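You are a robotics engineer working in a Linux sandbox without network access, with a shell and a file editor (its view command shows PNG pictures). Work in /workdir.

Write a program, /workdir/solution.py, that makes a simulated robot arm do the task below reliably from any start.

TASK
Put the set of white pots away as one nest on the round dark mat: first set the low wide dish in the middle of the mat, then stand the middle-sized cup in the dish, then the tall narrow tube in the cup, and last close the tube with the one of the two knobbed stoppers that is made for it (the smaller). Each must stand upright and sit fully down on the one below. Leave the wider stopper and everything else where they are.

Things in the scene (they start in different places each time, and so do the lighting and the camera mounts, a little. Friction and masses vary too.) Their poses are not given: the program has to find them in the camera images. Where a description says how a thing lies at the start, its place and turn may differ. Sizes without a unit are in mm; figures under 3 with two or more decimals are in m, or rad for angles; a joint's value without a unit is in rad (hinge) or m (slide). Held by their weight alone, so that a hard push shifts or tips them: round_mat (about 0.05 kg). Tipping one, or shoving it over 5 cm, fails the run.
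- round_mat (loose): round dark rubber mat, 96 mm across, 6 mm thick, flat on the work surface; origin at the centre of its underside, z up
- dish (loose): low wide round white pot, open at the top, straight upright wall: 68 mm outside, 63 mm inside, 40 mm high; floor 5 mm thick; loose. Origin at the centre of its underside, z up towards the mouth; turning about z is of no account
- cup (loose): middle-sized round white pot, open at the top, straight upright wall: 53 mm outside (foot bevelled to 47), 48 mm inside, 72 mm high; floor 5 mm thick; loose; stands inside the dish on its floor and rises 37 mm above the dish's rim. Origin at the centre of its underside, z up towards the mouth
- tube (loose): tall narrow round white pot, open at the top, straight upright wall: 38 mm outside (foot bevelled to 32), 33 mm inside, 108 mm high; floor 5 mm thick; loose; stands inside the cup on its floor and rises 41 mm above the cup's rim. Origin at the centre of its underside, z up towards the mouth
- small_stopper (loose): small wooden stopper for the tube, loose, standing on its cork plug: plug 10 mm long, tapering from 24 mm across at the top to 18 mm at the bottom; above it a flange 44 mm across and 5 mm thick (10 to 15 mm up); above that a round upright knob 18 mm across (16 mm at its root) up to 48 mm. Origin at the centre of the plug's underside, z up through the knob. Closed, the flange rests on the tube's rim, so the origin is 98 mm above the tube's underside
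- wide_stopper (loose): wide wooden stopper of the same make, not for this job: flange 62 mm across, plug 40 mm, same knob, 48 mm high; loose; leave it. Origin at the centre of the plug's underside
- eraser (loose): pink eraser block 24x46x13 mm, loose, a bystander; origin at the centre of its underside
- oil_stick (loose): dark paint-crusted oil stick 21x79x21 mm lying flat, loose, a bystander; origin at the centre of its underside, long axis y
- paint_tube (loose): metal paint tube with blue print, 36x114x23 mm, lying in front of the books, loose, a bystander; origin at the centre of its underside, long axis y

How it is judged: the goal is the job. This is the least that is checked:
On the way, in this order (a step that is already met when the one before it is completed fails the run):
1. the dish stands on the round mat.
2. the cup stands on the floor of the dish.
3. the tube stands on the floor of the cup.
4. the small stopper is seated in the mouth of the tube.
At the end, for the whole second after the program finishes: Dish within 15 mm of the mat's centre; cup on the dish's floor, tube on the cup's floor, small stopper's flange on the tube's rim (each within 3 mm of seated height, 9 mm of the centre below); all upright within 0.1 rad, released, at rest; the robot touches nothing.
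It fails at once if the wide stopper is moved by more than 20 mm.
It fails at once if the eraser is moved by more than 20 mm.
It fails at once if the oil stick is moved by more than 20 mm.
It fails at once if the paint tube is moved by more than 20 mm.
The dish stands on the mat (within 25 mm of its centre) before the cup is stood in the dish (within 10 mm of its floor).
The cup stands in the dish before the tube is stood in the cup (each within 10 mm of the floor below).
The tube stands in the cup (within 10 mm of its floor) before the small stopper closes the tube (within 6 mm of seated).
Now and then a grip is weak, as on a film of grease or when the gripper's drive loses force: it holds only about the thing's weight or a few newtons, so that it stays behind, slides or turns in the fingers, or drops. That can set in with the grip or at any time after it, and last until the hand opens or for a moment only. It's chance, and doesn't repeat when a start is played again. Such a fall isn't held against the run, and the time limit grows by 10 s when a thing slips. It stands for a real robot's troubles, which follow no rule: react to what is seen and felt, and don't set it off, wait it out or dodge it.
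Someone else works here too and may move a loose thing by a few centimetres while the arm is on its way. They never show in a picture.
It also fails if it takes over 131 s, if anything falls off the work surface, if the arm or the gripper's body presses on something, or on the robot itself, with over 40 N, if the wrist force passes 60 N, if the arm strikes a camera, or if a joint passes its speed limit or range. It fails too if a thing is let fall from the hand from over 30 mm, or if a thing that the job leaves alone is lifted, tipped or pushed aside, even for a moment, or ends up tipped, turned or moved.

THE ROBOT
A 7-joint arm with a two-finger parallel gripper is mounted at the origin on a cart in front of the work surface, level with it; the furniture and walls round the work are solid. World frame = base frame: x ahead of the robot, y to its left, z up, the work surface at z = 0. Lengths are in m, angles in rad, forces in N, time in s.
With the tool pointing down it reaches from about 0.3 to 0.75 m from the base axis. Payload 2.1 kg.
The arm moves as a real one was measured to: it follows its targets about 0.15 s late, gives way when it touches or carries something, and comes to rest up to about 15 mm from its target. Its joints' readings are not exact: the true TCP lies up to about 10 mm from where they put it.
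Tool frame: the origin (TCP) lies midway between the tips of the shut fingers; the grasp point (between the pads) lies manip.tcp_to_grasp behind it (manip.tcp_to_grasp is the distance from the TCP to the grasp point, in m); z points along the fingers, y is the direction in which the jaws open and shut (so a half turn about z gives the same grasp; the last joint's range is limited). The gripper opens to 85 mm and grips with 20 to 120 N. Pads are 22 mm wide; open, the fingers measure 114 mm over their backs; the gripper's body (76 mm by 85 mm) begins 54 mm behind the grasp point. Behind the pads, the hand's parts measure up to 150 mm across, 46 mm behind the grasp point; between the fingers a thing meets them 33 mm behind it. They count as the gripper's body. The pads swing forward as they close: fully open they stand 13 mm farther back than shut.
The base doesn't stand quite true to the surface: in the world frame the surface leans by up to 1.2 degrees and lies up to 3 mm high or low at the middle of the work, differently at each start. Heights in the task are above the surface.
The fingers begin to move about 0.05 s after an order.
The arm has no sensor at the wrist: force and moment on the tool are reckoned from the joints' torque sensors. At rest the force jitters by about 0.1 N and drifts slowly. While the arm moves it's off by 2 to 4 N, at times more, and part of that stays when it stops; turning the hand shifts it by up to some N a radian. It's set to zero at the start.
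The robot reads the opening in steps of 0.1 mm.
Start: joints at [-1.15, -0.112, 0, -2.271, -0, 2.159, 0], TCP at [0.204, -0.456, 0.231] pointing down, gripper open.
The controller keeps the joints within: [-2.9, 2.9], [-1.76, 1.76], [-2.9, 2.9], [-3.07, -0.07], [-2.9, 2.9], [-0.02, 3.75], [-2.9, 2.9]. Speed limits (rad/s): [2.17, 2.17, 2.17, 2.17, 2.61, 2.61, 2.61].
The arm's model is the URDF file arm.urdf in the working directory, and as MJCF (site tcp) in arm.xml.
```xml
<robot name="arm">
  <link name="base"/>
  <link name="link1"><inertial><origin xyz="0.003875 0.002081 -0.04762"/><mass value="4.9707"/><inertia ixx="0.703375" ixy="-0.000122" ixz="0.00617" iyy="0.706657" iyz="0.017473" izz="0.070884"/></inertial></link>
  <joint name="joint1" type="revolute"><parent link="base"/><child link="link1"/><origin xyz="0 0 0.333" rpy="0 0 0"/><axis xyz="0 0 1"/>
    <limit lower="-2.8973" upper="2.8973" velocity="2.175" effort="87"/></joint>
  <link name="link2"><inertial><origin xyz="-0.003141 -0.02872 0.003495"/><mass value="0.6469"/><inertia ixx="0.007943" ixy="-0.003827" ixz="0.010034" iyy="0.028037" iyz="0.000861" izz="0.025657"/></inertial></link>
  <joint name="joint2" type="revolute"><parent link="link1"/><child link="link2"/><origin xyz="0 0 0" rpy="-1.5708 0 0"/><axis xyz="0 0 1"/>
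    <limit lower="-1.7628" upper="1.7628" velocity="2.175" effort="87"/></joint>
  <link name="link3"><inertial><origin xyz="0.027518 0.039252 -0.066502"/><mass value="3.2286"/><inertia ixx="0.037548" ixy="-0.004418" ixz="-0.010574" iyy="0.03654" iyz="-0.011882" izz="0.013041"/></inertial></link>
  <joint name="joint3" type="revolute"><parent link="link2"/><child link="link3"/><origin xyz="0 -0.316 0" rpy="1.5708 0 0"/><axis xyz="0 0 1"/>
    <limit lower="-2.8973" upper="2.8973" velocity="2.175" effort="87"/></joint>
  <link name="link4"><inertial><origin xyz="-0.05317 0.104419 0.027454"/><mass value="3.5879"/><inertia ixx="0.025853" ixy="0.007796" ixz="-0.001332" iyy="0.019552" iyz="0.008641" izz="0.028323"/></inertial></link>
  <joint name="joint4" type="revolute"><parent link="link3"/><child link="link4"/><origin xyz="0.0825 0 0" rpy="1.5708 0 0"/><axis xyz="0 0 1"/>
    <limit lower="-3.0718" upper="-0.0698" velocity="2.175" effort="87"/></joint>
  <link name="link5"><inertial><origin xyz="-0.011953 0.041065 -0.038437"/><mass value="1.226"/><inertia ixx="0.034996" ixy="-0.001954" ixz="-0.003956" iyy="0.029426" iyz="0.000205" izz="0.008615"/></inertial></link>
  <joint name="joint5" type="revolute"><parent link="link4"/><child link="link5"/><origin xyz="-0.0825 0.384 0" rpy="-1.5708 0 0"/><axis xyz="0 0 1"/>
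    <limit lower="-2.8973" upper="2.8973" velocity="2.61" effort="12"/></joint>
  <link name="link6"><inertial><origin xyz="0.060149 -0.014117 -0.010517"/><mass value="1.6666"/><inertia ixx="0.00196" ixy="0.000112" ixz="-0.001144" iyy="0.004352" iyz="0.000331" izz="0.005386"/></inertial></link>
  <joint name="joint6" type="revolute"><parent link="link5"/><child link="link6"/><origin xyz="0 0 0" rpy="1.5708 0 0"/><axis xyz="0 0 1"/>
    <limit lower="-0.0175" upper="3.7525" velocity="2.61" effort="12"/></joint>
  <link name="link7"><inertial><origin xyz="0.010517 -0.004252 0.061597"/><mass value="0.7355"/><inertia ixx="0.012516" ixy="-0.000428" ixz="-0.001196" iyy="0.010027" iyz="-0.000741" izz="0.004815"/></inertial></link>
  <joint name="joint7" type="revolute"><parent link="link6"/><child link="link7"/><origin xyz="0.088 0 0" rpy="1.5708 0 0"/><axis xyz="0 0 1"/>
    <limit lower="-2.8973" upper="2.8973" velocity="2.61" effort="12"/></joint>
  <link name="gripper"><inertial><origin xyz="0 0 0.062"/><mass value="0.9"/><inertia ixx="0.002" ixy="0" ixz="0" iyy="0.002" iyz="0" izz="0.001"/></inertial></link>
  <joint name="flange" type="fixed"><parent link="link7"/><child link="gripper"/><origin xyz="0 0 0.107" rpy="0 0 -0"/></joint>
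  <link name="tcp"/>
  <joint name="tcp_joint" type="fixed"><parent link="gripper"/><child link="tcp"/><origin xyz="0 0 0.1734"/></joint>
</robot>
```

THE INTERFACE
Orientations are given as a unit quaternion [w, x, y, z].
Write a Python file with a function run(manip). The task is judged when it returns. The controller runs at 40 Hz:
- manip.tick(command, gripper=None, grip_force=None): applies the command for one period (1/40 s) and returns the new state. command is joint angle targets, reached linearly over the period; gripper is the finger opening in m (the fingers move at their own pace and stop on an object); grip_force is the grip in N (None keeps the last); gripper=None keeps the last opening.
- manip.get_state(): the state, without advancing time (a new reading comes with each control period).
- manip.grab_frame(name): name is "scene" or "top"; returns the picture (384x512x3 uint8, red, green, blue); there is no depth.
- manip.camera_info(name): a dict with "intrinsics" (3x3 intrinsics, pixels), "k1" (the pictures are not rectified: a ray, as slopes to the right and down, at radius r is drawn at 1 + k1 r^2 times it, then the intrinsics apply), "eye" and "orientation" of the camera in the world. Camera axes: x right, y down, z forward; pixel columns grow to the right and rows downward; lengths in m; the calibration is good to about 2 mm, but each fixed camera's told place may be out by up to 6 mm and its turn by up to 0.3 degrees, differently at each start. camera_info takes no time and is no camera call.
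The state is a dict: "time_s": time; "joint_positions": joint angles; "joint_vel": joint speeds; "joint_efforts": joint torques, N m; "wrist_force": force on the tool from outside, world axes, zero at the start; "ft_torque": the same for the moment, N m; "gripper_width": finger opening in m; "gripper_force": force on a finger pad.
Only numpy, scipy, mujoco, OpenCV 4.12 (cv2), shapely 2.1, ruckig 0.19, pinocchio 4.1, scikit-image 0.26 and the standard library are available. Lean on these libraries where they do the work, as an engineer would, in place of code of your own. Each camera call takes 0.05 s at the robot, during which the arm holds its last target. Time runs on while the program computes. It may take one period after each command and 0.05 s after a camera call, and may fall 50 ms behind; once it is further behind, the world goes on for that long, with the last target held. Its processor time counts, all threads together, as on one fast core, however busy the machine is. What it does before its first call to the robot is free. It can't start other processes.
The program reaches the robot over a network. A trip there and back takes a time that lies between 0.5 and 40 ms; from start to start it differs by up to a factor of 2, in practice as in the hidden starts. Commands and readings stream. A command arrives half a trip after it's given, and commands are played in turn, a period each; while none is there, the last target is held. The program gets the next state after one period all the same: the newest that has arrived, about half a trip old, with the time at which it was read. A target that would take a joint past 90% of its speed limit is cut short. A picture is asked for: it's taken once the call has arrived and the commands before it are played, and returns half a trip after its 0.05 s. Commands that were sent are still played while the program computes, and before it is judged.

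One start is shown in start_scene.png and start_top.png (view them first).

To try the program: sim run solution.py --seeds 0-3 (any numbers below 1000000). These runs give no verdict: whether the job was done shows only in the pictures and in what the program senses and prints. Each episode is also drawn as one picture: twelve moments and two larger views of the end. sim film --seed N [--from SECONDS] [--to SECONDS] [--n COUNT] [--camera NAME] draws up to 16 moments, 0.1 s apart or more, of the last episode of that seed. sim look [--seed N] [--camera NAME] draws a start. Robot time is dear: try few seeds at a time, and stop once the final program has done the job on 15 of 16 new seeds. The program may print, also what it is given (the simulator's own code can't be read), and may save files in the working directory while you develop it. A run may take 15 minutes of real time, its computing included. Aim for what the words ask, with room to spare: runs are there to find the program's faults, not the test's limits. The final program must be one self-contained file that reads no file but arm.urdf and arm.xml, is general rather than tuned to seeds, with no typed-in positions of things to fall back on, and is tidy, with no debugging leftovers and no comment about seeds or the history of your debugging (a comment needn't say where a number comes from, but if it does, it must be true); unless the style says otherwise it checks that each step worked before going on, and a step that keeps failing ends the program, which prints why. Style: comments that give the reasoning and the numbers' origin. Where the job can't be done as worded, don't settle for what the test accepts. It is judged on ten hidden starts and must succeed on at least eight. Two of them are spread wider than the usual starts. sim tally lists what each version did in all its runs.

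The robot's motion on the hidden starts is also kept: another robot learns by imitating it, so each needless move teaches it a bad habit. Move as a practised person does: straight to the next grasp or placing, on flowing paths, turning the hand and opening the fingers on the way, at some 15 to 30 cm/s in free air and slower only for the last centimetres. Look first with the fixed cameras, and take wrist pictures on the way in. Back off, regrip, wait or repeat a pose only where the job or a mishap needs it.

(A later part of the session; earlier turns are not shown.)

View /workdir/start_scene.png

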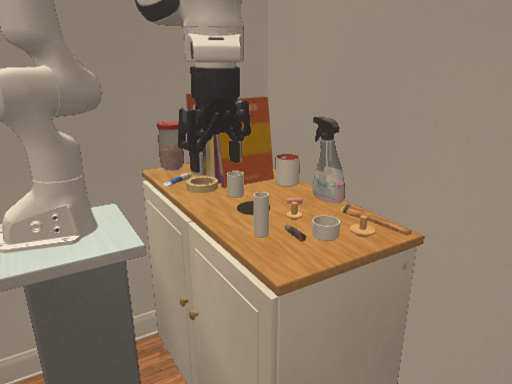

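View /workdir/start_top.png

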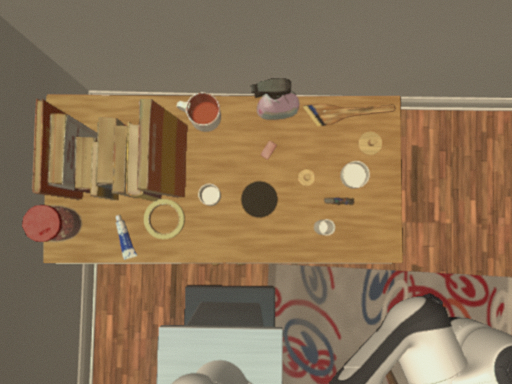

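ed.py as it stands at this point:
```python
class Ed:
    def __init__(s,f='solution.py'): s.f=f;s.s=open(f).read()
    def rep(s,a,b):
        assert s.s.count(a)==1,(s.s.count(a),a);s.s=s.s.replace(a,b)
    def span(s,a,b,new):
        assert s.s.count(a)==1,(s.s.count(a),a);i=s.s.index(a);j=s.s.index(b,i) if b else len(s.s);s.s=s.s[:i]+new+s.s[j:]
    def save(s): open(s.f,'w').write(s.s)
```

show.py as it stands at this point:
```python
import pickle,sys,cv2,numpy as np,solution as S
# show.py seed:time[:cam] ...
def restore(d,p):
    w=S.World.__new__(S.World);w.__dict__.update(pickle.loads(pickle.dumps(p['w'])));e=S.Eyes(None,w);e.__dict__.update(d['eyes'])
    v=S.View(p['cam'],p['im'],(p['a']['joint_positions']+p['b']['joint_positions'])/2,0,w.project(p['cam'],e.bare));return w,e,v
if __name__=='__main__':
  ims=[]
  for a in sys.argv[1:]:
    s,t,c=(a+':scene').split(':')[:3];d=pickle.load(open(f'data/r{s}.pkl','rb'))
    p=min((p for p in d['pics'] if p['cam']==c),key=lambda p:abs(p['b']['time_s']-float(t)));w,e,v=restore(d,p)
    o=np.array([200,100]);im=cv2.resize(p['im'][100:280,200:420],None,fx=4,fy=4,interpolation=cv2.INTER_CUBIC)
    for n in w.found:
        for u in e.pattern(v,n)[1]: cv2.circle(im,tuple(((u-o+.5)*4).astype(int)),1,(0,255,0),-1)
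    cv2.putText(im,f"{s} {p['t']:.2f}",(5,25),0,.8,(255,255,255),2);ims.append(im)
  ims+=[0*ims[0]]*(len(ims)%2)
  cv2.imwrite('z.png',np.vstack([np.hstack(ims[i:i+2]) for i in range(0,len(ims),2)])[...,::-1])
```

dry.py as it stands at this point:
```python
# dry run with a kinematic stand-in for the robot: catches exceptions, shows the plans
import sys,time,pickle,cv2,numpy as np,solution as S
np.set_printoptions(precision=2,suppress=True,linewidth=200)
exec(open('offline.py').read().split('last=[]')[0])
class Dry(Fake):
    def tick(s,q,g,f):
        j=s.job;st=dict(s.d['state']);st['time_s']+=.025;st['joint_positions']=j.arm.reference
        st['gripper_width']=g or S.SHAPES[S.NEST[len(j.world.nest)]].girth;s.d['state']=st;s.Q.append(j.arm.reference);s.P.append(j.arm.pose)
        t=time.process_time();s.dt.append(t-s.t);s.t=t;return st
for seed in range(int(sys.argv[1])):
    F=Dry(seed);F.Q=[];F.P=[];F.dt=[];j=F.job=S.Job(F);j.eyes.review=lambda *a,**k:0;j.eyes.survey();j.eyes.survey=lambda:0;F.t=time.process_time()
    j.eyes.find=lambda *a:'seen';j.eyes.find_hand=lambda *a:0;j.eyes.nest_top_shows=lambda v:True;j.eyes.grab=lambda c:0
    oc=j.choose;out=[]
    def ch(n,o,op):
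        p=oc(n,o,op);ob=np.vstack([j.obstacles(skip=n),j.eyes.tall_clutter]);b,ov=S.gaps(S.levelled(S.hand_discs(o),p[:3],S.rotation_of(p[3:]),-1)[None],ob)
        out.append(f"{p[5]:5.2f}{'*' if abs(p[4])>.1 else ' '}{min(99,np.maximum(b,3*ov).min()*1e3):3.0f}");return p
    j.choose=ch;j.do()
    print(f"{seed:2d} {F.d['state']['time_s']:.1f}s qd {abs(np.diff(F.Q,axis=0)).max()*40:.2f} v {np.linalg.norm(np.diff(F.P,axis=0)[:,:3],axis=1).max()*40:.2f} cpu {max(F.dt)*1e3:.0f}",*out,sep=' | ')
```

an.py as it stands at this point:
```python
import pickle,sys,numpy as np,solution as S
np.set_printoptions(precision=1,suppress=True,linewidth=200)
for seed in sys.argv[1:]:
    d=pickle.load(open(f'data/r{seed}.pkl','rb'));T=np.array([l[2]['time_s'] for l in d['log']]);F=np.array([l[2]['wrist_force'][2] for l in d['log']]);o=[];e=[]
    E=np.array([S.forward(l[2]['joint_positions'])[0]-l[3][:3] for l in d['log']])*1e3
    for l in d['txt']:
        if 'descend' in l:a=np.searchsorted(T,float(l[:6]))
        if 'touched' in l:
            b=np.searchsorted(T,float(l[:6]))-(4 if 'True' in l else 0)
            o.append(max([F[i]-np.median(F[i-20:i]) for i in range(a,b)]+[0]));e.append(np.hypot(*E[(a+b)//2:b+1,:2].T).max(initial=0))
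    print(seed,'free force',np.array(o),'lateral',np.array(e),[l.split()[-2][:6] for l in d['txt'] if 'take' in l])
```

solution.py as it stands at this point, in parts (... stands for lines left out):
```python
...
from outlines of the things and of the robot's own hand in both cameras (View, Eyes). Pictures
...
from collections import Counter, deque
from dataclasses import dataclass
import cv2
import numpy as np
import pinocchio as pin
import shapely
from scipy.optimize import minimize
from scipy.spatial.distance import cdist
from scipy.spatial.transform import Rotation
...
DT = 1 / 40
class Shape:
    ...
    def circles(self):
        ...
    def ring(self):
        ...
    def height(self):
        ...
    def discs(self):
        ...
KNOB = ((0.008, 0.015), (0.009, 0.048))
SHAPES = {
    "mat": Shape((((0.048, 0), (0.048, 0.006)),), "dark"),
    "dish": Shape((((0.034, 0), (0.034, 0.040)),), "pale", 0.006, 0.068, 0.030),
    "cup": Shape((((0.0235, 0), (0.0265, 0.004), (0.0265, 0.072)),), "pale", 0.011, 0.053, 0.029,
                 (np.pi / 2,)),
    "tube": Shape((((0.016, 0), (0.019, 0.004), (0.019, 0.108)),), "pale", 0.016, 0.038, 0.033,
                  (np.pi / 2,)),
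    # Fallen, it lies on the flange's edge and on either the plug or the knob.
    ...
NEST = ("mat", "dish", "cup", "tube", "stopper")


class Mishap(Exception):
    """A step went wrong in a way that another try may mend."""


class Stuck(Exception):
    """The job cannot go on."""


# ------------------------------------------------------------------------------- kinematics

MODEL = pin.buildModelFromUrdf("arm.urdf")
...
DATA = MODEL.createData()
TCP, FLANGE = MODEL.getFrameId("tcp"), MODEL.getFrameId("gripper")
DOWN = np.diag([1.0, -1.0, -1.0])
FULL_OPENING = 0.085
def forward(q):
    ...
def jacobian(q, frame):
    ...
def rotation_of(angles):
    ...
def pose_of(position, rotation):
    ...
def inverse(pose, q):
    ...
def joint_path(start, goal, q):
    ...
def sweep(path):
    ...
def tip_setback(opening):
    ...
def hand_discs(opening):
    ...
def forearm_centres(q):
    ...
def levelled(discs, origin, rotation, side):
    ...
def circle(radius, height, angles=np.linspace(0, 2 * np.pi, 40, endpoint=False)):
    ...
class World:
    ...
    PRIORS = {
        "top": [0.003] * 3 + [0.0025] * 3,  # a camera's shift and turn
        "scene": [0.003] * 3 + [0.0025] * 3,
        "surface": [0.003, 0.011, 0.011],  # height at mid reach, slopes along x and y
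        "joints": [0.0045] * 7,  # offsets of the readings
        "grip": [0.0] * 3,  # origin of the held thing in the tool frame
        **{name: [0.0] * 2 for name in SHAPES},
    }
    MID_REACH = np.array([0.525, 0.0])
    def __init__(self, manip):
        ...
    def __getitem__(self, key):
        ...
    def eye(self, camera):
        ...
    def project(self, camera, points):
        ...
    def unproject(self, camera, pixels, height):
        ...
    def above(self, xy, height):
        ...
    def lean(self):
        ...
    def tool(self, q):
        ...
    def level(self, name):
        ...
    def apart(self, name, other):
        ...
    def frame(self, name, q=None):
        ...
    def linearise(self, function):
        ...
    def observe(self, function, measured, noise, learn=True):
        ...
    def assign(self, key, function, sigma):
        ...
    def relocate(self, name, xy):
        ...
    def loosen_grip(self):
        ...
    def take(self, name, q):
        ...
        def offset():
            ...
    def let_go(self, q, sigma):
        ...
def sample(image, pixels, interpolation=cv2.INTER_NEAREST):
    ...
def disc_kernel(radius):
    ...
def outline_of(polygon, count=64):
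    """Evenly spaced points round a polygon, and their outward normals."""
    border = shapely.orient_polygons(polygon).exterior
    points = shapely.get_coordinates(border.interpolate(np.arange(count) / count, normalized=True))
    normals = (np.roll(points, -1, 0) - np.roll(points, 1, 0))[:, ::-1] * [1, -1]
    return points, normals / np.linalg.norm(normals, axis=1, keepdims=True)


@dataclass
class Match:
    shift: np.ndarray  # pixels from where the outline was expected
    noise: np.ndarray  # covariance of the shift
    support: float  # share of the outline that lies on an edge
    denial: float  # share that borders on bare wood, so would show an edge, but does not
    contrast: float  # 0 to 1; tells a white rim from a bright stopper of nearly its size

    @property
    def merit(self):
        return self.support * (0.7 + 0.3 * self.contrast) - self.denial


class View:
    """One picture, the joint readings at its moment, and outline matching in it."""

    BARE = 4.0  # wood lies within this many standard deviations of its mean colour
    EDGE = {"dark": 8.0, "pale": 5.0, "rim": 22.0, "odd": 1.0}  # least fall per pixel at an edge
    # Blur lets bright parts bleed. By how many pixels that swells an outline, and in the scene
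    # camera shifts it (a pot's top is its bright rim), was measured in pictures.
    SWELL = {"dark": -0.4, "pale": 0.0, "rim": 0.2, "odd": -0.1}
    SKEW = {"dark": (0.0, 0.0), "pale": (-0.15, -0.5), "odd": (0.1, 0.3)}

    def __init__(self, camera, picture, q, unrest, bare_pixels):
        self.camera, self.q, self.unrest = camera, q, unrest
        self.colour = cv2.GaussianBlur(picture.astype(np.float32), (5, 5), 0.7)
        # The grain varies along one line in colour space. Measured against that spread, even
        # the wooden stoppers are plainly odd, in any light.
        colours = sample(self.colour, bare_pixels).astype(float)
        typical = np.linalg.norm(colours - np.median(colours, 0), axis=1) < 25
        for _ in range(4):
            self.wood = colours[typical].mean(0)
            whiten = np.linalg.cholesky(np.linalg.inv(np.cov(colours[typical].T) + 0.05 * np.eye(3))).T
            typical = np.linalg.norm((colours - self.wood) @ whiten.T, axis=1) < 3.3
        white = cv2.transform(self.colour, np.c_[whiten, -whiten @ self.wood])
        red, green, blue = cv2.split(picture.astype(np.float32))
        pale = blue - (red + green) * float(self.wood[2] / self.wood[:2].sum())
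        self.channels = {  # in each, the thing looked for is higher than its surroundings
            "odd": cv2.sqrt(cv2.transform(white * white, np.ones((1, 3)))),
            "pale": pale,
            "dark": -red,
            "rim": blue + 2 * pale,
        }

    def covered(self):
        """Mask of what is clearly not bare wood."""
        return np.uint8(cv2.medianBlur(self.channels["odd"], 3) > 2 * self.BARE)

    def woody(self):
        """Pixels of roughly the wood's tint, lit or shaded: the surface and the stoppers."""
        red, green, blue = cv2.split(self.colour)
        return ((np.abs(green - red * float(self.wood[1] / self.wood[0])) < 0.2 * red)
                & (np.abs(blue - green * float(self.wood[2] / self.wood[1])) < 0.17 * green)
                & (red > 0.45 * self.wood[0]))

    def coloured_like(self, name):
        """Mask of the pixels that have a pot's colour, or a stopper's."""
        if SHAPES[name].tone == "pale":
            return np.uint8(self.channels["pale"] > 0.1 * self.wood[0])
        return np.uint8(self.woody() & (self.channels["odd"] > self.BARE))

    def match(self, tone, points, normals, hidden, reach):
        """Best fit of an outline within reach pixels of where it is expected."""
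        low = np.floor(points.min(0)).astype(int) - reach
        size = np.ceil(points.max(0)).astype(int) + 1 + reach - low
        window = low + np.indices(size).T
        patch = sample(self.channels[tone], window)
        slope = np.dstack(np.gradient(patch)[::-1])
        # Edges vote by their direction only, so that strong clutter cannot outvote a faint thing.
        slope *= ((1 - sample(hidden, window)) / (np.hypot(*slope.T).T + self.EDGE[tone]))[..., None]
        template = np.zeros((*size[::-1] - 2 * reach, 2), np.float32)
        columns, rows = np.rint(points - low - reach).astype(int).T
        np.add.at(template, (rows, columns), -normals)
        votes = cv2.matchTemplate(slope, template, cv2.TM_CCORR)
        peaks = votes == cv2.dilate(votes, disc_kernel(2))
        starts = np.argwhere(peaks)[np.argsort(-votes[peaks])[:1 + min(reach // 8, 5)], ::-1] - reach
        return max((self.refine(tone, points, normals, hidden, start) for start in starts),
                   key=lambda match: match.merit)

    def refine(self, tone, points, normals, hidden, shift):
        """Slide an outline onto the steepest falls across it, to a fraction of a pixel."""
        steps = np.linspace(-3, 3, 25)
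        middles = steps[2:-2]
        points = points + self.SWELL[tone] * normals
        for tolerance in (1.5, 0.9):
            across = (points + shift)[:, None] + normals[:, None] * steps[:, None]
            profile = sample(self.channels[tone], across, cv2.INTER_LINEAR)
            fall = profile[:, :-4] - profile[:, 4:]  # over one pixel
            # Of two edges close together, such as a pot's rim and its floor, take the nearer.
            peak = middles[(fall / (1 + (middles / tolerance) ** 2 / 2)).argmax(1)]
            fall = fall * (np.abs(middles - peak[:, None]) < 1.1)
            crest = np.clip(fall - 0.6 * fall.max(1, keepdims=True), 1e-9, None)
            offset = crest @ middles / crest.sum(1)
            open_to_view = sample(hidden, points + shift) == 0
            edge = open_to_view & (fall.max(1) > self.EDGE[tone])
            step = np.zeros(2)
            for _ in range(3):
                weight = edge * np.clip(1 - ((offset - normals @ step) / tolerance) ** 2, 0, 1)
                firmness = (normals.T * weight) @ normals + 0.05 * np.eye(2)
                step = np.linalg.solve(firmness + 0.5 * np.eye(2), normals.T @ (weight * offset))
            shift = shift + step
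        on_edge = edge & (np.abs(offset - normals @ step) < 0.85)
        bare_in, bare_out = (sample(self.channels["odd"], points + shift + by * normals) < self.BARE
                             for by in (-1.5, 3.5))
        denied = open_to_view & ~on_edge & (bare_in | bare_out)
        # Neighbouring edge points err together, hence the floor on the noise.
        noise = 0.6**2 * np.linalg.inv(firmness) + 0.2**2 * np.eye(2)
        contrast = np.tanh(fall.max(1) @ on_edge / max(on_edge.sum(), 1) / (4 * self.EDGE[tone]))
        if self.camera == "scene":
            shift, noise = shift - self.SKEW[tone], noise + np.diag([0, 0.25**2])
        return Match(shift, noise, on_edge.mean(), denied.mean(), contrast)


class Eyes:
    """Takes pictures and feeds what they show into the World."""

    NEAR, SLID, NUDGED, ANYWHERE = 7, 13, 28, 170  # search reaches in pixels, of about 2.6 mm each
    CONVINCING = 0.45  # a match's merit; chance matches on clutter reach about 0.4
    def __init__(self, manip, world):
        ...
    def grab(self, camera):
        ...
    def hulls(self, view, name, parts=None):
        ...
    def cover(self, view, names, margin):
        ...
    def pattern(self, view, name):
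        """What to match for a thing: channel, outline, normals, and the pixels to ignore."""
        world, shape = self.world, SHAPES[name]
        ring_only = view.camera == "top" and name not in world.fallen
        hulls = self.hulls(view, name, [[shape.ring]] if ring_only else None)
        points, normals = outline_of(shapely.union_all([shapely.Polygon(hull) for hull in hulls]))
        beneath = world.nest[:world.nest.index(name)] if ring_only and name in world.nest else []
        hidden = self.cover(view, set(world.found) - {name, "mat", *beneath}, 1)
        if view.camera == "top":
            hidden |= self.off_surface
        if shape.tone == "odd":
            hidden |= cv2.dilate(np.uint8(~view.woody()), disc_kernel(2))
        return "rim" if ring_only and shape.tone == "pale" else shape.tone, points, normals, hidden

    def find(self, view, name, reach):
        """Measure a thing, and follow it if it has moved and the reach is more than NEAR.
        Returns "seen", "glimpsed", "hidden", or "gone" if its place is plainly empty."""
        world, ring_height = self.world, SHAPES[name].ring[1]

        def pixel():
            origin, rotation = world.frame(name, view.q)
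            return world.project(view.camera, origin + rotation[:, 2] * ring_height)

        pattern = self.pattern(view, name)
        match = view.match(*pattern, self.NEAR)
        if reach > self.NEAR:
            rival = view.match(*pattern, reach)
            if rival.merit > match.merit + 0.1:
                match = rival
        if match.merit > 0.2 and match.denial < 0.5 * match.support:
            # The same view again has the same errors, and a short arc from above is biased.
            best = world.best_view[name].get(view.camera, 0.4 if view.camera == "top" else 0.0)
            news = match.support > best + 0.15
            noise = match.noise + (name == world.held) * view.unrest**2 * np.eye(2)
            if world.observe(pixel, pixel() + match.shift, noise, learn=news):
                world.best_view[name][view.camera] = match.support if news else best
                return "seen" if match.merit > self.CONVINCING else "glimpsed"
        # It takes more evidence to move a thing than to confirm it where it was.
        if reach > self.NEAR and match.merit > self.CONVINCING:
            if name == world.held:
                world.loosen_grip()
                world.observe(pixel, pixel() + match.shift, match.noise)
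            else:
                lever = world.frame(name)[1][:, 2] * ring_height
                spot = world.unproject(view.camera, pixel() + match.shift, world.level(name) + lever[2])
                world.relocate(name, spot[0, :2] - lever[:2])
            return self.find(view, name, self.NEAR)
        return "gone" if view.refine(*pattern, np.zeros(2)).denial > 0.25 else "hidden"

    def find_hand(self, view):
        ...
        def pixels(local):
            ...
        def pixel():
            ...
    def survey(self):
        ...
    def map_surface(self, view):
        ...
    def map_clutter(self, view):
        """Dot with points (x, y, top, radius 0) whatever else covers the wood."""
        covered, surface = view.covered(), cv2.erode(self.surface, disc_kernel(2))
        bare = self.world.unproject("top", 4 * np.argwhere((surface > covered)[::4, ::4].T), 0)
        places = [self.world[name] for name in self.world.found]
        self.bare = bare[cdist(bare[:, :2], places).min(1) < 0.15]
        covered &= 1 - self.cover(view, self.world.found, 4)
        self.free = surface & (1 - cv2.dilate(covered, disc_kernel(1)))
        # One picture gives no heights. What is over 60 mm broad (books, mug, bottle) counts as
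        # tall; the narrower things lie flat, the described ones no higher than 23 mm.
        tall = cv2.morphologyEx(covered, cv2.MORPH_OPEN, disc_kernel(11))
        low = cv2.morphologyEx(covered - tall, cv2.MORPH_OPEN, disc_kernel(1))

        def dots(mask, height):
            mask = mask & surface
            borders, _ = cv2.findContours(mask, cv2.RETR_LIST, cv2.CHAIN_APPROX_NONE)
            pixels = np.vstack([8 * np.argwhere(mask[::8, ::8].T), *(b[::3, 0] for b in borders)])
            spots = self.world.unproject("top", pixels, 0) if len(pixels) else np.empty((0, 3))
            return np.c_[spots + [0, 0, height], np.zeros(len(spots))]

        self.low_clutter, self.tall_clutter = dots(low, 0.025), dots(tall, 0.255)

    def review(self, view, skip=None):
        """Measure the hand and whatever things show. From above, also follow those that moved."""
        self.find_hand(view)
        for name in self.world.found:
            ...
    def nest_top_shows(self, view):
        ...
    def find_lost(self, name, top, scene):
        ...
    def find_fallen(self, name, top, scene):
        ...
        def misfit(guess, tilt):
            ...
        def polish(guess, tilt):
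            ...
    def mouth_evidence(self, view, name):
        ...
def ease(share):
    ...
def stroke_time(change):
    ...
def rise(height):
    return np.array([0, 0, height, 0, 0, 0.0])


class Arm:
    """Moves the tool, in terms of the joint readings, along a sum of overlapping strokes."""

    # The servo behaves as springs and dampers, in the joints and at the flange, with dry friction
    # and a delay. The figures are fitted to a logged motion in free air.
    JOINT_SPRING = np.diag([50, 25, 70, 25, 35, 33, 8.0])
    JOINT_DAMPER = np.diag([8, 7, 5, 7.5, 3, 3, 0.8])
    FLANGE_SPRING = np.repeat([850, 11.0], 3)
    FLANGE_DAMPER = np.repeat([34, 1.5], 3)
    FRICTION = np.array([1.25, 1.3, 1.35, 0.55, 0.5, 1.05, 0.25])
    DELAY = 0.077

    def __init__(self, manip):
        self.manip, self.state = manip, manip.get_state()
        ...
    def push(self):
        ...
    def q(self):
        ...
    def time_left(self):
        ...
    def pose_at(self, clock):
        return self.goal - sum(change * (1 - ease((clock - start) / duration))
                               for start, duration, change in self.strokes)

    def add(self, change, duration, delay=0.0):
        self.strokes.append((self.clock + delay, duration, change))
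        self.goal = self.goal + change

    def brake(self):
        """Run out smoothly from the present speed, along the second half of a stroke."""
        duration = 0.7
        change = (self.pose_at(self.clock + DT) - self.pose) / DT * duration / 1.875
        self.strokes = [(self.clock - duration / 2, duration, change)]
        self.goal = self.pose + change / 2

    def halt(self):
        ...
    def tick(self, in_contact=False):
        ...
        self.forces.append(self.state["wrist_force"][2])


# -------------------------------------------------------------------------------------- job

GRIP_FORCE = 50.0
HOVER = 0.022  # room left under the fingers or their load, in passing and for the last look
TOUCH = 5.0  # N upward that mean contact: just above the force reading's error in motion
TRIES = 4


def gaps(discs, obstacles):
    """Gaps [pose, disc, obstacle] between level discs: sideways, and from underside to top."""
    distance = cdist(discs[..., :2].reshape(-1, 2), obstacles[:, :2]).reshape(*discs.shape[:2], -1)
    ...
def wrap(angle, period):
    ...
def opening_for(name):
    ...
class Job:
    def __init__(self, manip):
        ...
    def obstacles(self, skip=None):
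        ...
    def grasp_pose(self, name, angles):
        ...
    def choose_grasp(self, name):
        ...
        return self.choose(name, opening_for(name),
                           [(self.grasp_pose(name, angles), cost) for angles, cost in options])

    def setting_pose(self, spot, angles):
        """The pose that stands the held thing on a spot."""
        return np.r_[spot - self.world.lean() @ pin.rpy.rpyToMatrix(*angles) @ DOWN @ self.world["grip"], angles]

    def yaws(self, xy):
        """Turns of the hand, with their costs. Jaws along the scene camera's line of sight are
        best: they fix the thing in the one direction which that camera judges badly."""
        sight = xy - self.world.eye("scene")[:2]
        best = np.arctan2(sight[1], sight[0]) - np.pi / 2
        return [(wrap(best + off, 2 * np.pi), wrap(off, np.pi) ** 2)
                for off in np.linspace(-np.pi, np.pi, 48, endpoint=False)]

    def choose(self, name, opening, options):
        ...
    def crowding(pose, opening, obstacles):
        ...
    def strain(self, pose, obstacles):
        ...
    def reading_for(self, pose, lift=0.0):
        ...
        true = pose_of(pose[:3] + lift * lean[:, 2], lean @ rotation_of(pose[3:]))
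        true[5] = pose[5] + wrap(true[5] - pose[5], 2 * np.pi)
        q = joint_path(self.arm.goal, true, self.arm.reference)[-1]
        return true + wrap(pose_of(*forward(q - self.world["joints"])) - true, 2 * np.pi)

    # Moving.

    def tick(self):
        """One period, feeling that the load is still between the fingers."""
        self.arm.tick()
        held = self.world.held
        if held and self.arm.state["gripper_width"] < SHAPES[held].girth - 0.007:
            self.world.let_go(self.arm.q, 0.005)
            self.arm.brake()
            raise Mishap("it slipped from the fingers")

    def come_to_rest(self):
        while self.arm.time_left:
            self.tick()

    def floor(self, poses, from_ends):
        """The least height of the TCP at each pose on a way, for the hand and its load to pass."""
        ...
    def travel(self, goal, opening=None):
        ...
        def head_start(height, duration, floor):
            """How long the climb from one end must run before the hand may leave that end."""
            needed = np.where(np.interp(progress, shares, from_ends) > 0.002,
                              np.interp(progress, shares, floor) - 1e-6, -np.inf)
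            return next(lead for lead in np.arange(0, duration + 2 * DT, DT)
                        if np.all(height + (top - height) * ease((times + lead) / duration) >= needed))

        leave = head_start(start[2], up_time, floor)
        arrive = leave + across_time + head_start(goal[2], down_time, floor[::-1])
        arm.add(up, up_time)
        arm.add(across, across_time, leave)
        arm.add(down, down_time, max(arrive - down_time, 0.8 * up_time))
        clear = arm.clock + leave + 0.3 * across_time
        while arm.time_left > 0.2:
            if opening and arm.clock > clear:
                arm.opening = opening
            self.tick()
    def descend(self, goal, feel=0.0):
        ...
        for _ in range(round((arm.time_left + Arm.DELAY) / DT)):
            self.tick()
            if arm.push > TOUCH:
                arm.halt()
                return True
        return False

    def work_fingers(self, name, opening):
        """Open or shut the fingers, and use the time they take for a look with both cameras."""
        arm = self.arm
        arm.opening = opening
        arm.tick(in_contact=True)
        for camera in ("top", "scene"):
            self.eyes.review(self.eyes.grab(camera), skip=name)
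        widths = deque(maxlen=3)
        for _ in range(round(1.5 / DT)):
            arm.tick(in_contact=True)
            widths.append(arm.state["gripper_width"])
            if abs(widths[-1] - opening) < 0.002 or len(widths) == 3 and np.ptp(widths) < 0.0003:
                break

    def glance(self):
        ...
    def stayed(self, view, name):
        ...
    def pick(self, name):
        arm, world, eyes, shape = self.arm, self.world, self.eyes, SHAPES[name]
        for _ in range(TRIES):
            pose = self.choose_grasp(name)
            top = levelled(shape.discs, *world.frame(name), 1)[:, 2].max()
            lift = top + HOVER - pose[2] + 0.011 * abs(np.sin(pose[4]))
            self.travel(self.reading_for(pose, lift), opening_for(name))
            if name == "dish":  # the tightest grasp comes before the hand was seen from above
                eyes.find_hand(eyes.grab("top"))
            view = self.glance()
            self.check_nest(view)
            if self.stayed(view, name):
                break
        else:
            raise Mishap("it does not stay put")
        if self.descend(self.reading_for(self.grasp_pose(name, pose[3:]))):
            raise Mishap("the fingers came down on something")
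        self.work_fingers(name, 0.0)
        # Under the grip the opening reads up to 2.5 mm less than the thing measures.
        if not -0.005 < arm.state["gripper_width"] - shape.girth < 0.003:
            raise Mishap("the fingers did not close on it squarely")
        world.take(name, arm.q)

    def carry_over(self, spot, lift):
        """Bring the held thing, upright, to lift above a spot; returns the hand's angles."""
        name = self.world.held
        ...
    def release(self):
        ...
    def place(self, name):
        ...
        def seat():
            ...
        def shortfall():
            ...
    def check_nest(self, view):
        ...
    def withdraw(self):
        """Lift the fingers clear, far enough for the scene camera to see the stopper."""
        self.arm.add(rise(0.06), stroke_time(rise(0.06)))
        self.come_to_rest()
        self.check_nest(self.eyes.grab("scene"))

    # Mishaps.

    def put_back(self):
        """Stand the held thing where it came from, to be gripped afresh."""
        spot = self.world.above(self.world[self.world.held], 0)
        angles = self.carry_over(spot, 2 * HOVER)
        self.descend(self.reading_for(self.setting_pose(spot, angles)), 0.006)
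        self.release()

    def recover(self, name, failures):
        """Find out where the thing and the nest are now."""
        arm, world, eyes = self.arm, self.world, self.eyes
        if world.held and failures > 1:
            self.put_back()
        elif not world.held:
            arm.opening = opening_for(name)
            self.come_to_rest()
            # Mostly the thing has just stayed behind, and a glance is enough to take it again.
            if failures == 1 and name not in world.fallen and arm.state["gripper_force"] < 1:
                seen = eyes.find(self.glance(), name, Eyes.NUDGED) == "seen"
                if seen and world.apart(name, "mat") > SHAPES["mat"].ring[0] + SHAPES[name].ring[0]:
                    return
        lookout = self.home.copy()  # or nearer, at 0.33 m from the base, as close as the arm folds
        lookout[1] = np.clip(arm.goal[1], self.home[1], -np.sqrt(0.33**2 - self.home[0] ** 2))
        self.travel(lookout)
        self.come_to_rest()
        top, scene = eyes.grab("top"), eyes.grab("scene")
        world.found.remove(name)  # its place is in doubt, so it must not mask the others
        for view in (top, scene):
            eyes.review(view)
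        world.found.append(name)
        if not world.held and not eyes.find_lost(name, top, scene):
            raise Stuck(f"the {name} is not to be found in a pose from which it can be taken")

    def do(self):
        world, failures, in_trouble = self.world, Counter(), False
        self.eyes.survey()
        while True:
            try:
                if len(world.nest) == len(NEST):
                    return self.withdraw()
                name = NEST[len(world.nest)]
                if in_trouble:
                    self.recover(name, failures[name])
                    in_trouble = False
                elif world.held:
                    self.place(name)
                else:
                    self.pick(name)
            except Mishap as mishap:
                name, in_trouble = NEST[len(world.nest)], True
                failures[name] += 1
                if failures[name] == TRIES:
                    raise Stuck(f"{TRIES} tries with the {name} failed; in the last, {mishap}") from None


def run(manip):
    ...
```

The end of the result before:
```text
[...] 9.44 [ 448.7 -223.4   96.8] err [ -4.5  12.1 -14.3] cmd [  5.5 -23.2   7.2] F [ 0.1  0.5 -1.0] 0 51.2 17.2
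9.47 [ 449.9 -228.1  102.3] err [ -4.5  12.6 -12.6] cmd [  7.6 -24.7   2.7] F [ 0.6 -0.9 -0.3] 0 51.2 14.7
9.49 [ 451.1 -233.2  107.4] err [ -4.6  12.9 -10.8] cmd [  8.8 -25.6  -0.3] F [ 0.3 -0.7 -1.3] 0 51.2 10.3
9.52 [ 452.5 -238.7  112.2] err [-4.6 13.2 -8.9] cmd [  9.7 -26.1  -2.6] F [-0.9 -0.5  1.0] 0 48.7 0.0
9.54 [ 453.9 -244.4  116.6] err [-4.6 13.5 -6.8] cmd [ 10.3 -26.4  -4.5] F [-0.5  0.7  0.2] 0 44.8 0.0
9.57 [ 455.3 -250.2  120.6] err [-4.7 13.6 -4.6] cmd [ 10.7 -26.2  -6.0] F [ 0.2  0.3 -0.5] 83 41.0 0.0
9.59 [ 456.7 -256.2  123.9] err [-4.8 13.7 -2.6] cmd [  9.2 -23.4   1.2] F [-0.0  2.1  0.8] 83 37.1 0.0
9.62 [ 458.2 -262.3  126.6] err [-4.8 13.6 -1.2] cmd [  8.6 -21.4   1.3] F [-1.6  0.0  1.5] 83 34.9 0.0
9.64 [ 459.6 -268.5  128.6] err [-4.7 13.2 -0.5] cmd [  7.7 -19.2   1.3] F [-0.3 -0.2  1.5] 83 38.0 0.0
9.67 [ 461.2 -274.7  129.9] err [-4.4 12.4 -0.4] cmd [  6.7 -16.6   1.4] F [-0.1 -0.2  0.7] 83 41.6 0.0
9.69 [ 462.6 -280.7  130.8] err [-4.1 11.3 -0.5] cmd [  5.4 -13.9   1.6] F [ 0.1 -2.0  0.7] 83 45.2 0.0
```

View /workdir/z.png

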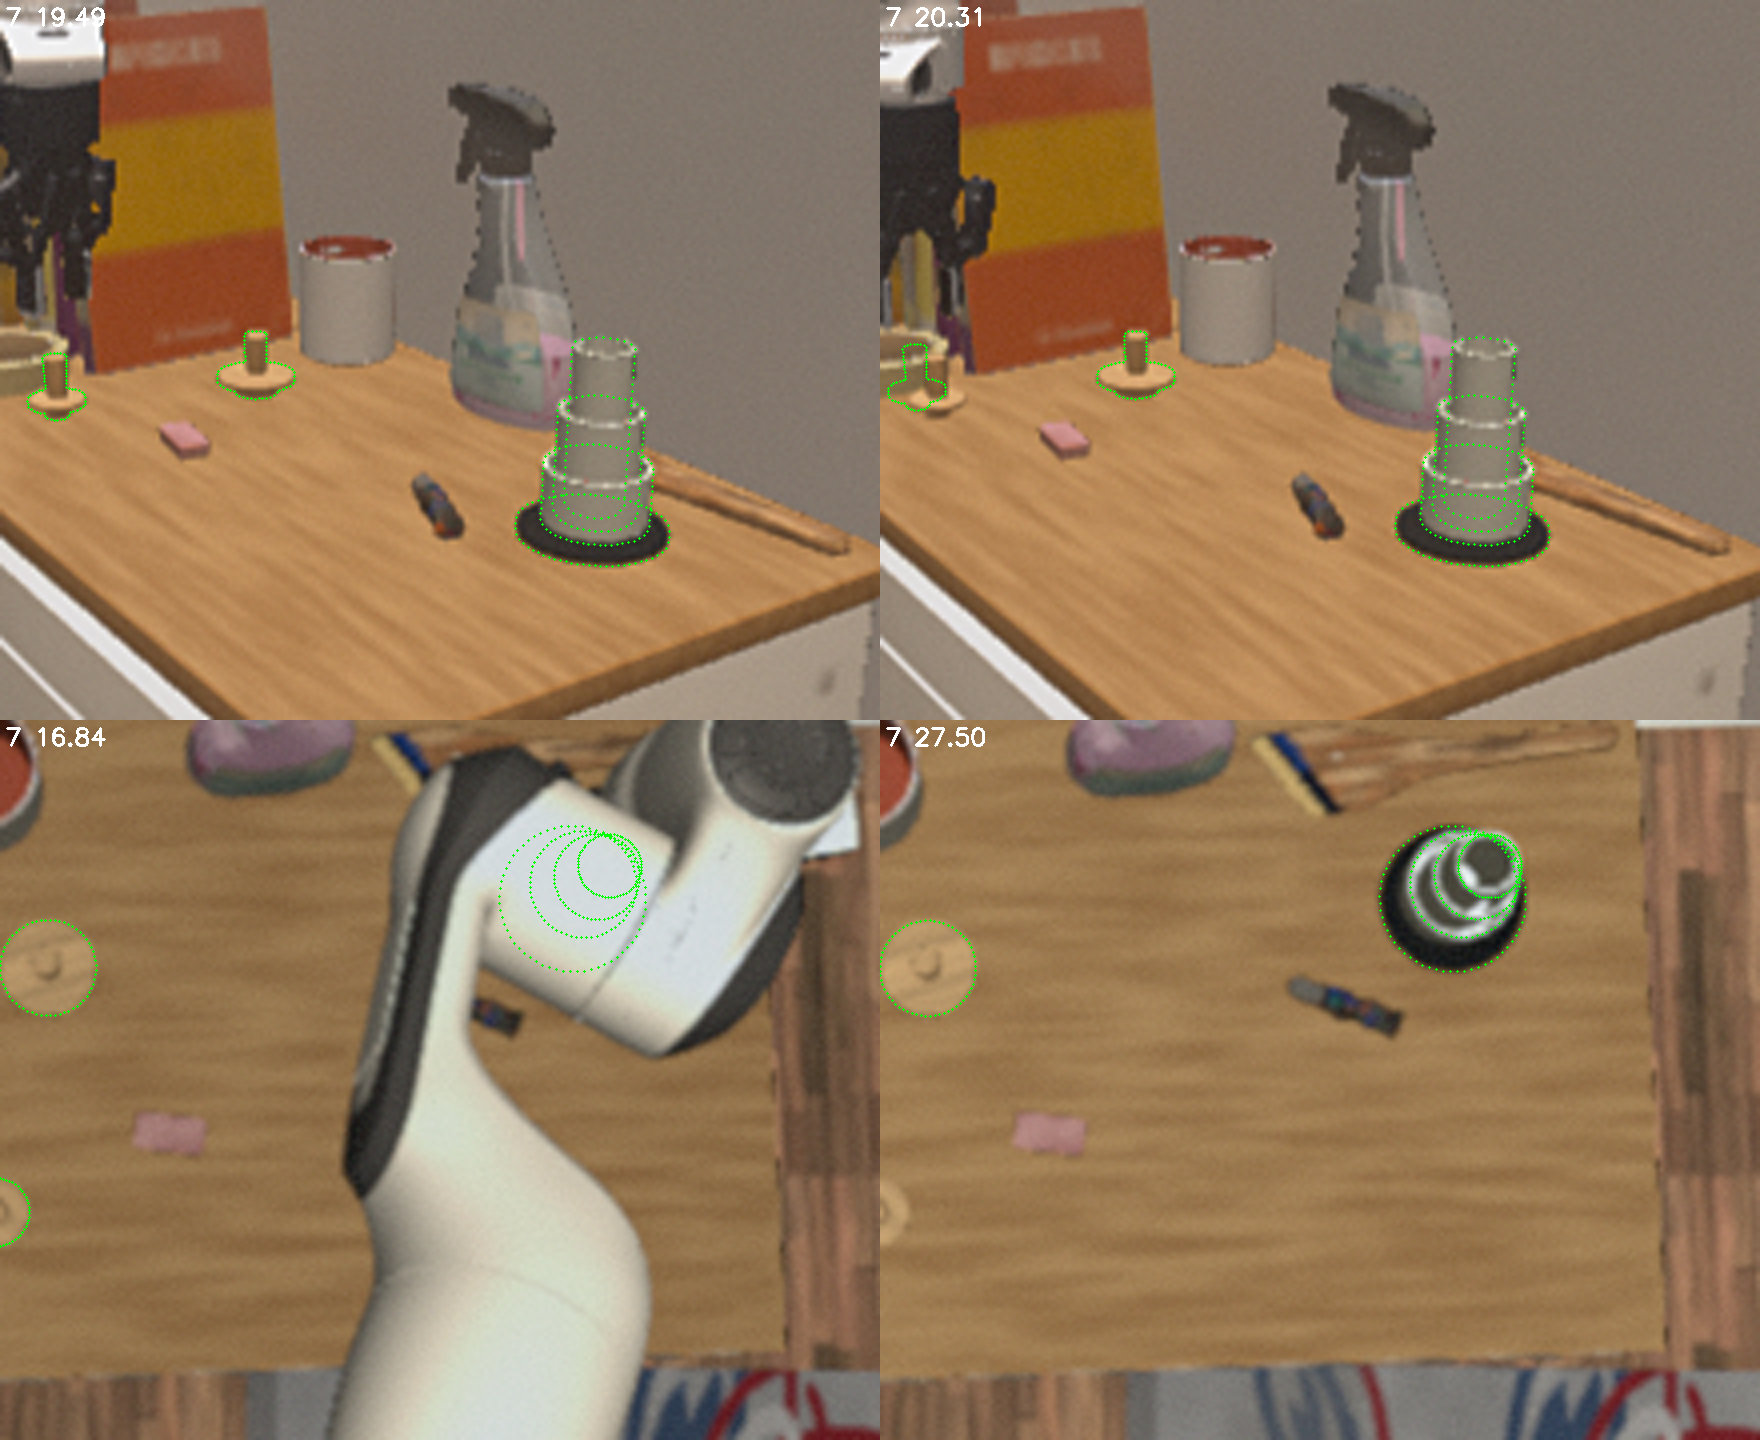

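```bash
cd /workdir; grep -c "corner\[2\] + tip_setback" solution.py; python - <<'E'
from ed import Ed
e=Ed()
e.rep("[:1 + min(reach // 8, 5)], ::-1] - reach","[:min(reach // 3, 8)], ::-1] - reach")
e.span("        match = view.match(*pattern, self.NEAR)\n","        if match.merit > 0.2",'''        in_place, rival = view.refine(*pattern, np.zeros(2)), view.match(*pattern, reach)
        match = rival if rival.merit > in_place.merit + 0.15 else in_place
''')
e.rep('view.refine(*pattern, np.zeros(2)).denial > 0.25','in_place.denial > 0.25')
e.rep("for tolerance in (1.5, 0.9):","for tolerance in (2.0, 1.3, 0.9):")
e.rep('''            hidden |= cv2.dilate(np.uint8(~view.woody()), disc_kernel(2))
''','''            hidden |= cv2.dilate(np.uint8(~view.woody()), disc_kernel(2))
            # Some of the clutter (tape, brush) has the stopper's colour too.
            posts = world.project(view.camera, self.low_clutter[:, None, :3] - [[0, 0, 0], [0, 0, self.LOW]])
            cv2.polylines(hidden, list(np.rint(posts).astype(np.int32)), False, 1, 4)
''')
e.rep("dots(low, 0.025), dots(tall, 0.255)","dots(low, self.LOW), dots(tall, self.TALL)")
e.rep("    CONVINCING = ","    LOW, TALL = 0.025, 0.255  # clutter's heights: the flat bystanders', and the books' in pictures\n    CONVINCING = ")
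e.rep("tall; the narrower things lie flat, the described ones no higher than 23 mm.","tall; the narrower things lie flat.")
e.span("    def brake(self):","    def halt",'''    def run_out(self):
        """How far braking would carry the tool: the second half of a stroke at this speed."""
        return (self.pose_at(self.clock + DT) - self.pose) / DT * self.BRAKING / 1.875

    def brake(self):
        way = self.run_out()
        self.strokes = [(self.clock - self.BRAKING, 2 * self.BRAKING, 2 * way)]
        self.goal = self.pose + way

''')
e.rep("    DELAY = 0.077\n","    DELAY = 0.077\n\n    BRAKING = 0.2  # s to stop in a mishap\n")
e.rep('''class Stuck(''','''class WeakGrip(Mishap):
    """The load is beginning to slide, over a place where it can be set down."""


class Stuck(''')
e.span('''        """One period, feeling that''',"    def come_to_rest",'''        """One period, feeling that the load is still firmly between the fingers."""
        arm, held = self.arm, self.world.held
        arm.tick()
        if held and arm.state["gripper_width"] < SHAPES[held].girth - 0.007:
            self.world.let_go(arm.q, 0.005)
            (arm.halt if descending else arm.brake)()
            raise Mishap("it slipped from the fingers")
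        # The pads' force falls to a half or less some 0.3 s before a sliding load is lost.
        if held and not descending and arm.state["gripper_force"] < 0.65 * GRIP_FORCE:
            if self.can_set_down(arm.pose + arm.run_out()):
                arm.brake()
                raise WeakGrip("the grip was weak")

''')
e.rep("    def tick(self):\n","    def tick(self, descending=False):\n")
e.span("            self.tick()\n            if arm.push","    def work_fingers",'''            self.tick(descending=True)
            if arm.push > (TOUCH if feel and arm.time_left < 0.6 else KNOCK):
                arm.halt()
                return True
        return False

''')
e.rep("TOUCH = 5.0  # N upward that mean contact: just above the force reading's error in motion","TOUCH, KNOCK = 3.5, 6.0  # N upward that mean contact: above the reading's error creeping, moving")
e.rep('''    def yaws(self''','''    def pose_below(self, reading):
        """The pose that stands the held thing on the surface, straight below a pose."""
        world = self.world
        origin, _ = world.frame(world.held, inverse(reading, self.arm.reference))
        return self.setting_pose(world.above(origin[:2], 0), (0, world.slant, reading[5]))

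    def can_set_down(self, reading):
        """Whether the held thing is upright at a pose, with room below for it and the hand."""
        world, pose = self.world, self.pose_below(reading)
        obstacles = np.vstack([self.obstacles(), self.eyes.tall_clutter])
        beside, _ = gaps(np.r_[pose[:3], SHAPES[world.held].ring[0]][None, None], obstacles)
        return (abs(world.slant) < 0.3 and beside.min() > 0.006
                and self.crowding(pose, opening_for(world.held), obstacles) < 6)

    def yaws(self''')
e.rep('''            raise Mishap("the fingers came down on something")
        self.work_fingers(name, 0.0)
        # Under the grip the opening reads up to 2.5 mm less than the thing measures.
        if not -0.005 < arm.state["gripper_width"] - shape.girth < 0.003:
            raise Mishap("the fingers did not close on it squarely")
        world.take(name, arm.q)
''','''            raise Mishap("the fingers came down on something")
        self.grip(name)

    def grip(self, name):
        self.work_fingers(name, 0.0)
        # Under the grip the opening reads up to 3 mm less than the thing measures.
        if not -0.0055 < self.arm.state["gripper_width"] - SHAPES[name].girth < 0.003:
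            raise Mishap("the fingers did not close on it squarely")
        self.world.take(name, self.arm.q)
''')
e.rep("        arm, world, eyes, shape = self.arm, self.world, self.eyes, SHAPES[name]","        world, eyes, shape = self.world, self.eyes, SHAPES[name]")
e.span("    def put_back(self):","    def recover",'''    def set_down(self):
        """Stand the held thing on the surface below the hand."""
        self.descend(self.reading_for(self.pose_below(self.arm.goal)), 0.003)
        self.release()

''')
e.rep('''    def recover(self, name, failures):
        """Find out where the thing and the nest are now."""''','''    def recover(self, name, mishap, failures):
        """Grip afresh, or else find out where the thing and the nest are now."""''')
e.rep('''        if world.held and failures > 1:
            self.put_back()
''','''        if isinstance(mishap, WeakGrip):
            self.set_down()
            return self.grip(name)
        if world.held and failures > 1:  # it may sit askew in the fingers: put it back
            self.carry_over(world.above(world[name], 0), 2 * HOVER)
            self.set_down()
''')
e.rep("world, failures, in_trouble = self.world, Counter(), False","world, failures, trouble = self.world, Counter(), None")
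e.rep('''                if in_trouble:
                    self.recover(name, failures[name])
                    in_trouble = False''','''                if trouble:
                    self.recover(name, trouble, failures[name])
                    trouble = None''')
e.rep("name, in_trouble = NEST[len(world.nest)], True","name, trouble = NEST[len(world.nest)], mishap")
e.save()
E
cat > stress.py <<'E'
import sys,pickle,copy,numpy as np,solution as S,cv2
from collections import Counter
from show import restore
np.set_printoptions(precision=1,suppress=True,linewidth=200)
C={};r=np.random.default_rng(0);errs={}
for seed in sys.argv[1:]:
    d=pickle.load(open(f'data/r{seed}.pkl','rb'));tt=[float(l[:6]) for l in d['txt'] if 'descend' in l];fr=[]
    for p in d['pics'][2:]:
        p['w'].setdefault('best_view',{n:{} for n in S.SHAPES});p['w'].setdefault('fallen',{});p['w'].setdefault('slant',0)
        if p['cam']!='scene':continue
        w,e,v=restore(d,p)
        if len(w.nest)==4 and not w.held or p is d['pics'][-1] and len(w.nest)==5:
            k=len(w.nest);w.nest=list(S.NEST);w.x[w.index['stopper']]=w['tube'];fr.append(f"{k}:{v.coloured_like('stopper')[cv2.erode(e.cover(v,['stopper'],0),S.disc_kernel(1))>0].mean():.2f}");w,e,v=restore(d,p)
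        if min(abs(p['b']['time_s']-np.array(tt)))>.03 or len(w.nest)==5:continue
        n='mat' if w.held else S.NEST[len(w.nest)];key=n+str(len(w.nest))*(n=='mat');b=w[n];x=e.find(v,n,28)
        if np.linalg.norm(w[n]-b)>.004 or x!='seen':print(seed,round(p['t'],2),key,x,(w[n]-b)*1e3)
        truth=w[n];st=copy.deepcopy(w.__dict__)
        for k in range(12):
            w.__dict__.update(copy.deepcopy(st));a=r.uniform(0,6.3);dd=r.uniform(.014,.045)*np.array([np.cos(a),np.sin(a)])
            for m in (w.nest if n=='mat' else [n]):w.x[w.index[m]]+=dd
            x=e.find(v,n,28);er=np.linalg.norm(w[n]-truth)
            o='gone' if x=='gone' else 'ok' if er<.006 else 'missed' if np.linalg.norm(w[n]-truth-dd)<.005 else 'wrong';C.setdefault(key,Counter())[o]+=1
            if o=='ok':errs.setdefault(key,[]).append(er*1e3)
    f=[(l[2]['gripper_force']) for i,l in enumerate(d['log']) if l[1]==0 and d['log'][i-14][1]==0]
    print(seed,'stopper share',*fr,'min pad force',round(min(f),1))
for k in C:print(k,dict(C[k]),np.mean(errs[k]).round(1))
E
OMP_NUM_THREADS=1 python stress.py 2 3 4 6 5 7 8 9 10 11 12 40; OMP_NUM_THREADS=1 python offline.py | tail -n +15 | head -6;  python dry.py 1
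```

```text
1
2 stopper share 4:0.03 4:0.11 4:0.12 5:0.40 min pad force 48.6
3 stopper share 4:0.03 4:0.03 4:0.03 5:0.42 min pad force 48.7
4 stopper share 4:0.00 4:0.00 4:0.00 5:0.45 min pad force 48.7
6 stopper share 4:0.00 4:0.00 4:0.00 5:0.43 min pad force 48.7
5 stopper share 4:0.05 4:0.18 4:0.18 5:0.95 min pad force 6.1
7 20.31 stopper hidden [0. 0.]
7 23.53 stopper hidden [0. 0.]
7 29.7 stopper glimpsed [-0.2  0.1]
7 stopper share 4:0.00 4:0.00 4:0.00 4:0.00 4:0.00 4:0.00 4:0.00 4:0.00 4:0.00 4:0.00 4:0.00 5:0.88 min pad force 48.6
8 10.07 mat2 glimpsed [0. 0.]
8 14.82 mat3 glimpsed [0. 0.]
8 stopper share 4:0.02 4:0.03 4:0.02 5:0.90 min pad force 3.8
9 stopper share 4:0.00 4:0.00 4:0.00 5:0.88 min pad force 25.5
10 stopper share 4:0.00 4:0.04 4:0.04 5:0.76 min pad force 48.7
11 stopper share 4:0.00 4:0.12 4:0.11 5:0.87 min pad force 26.1
12 stopper share 4:0.00 4:0.03 4:0.03 5:0.86 min pad force 3.6
40 stopper share 4:0.04 4:0.16 4:0.15 5:0.85 min pad force 0.0
dish {'ok': 116, 'gone': 20, 'wrong': 3, 'missed': 5} 1.8
mat1 {'ok': 126, 'missed': 11, 'gone': 7} 0.8
cup {'ok': 154, 'missed': 1, 'wrong': 1} 1.5
mat2 {'ok': 93, 'gone': 29, 'missed': 22} 1.0
tube {'ok': 139, 'wrong': 1, 'missed': 4} 1.9
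mat3 {'ok': 87, 'gone': 32, 'missed': 25} 1.0
stopper {'ok': 131, 'missed': 31, 'gone': 6} 1.0
mat4 {'ok': 106, 'gone': 30, 'missed': 8} 1.1
47 | 0.18 | mat s 1.00/0.00 | dish s 1.00/0.00 | cup s 1.00/0.00 | tube s 1.00/0.00 | stop s 0.59/0.00 | wide s 0.88/0.12
('top', 'mat') 80 [ 0.98  1.    0.   -0.01  0.01] [ 0.94  0.98  0.   -0.06] [0.99 1.   0.   0.08 0.2 ]
('top', 'dish') 80 [ 0.95  1.    0.    0.   -0.  ] [ 0.66  0.84  0.   -0.12] [0.98 1.   0.14 0.38 0.02]
('top', 'cup') 80 [ 0.95  1.    0.    0.   -0.01] [ 0.91  0.97  0.   -0.12] [0.98 1.   0.03 0.48 0.02]
('top', 'tube') 80 [ 0.95  1.    0.    0.   -0.01] [ 0.86  0.95  0.   -0.26] [0.98 1.   0.03 0.35 0.01]
('top', 'stopper') 79 [ 0.91  0.98  0.01 -0.   -0.  ] [ 0.56  0.59  0.   -0.44] [0.99 1.   0.14 0.2  0.42]
Traceback (most recent call last):
  File "/workdir/dry.py", line 17, in <module>
    j.choose=ch;j.do()
                ~~~~^^
  File "/workdir/solution.py", line 1203, in do
    raise Stuck(f"{TRIES} tries with the {name} failed; in the last, {mishap}") from None
solution.Stuck: 4 tries with the dish failed; in the last, the grip was weak
```

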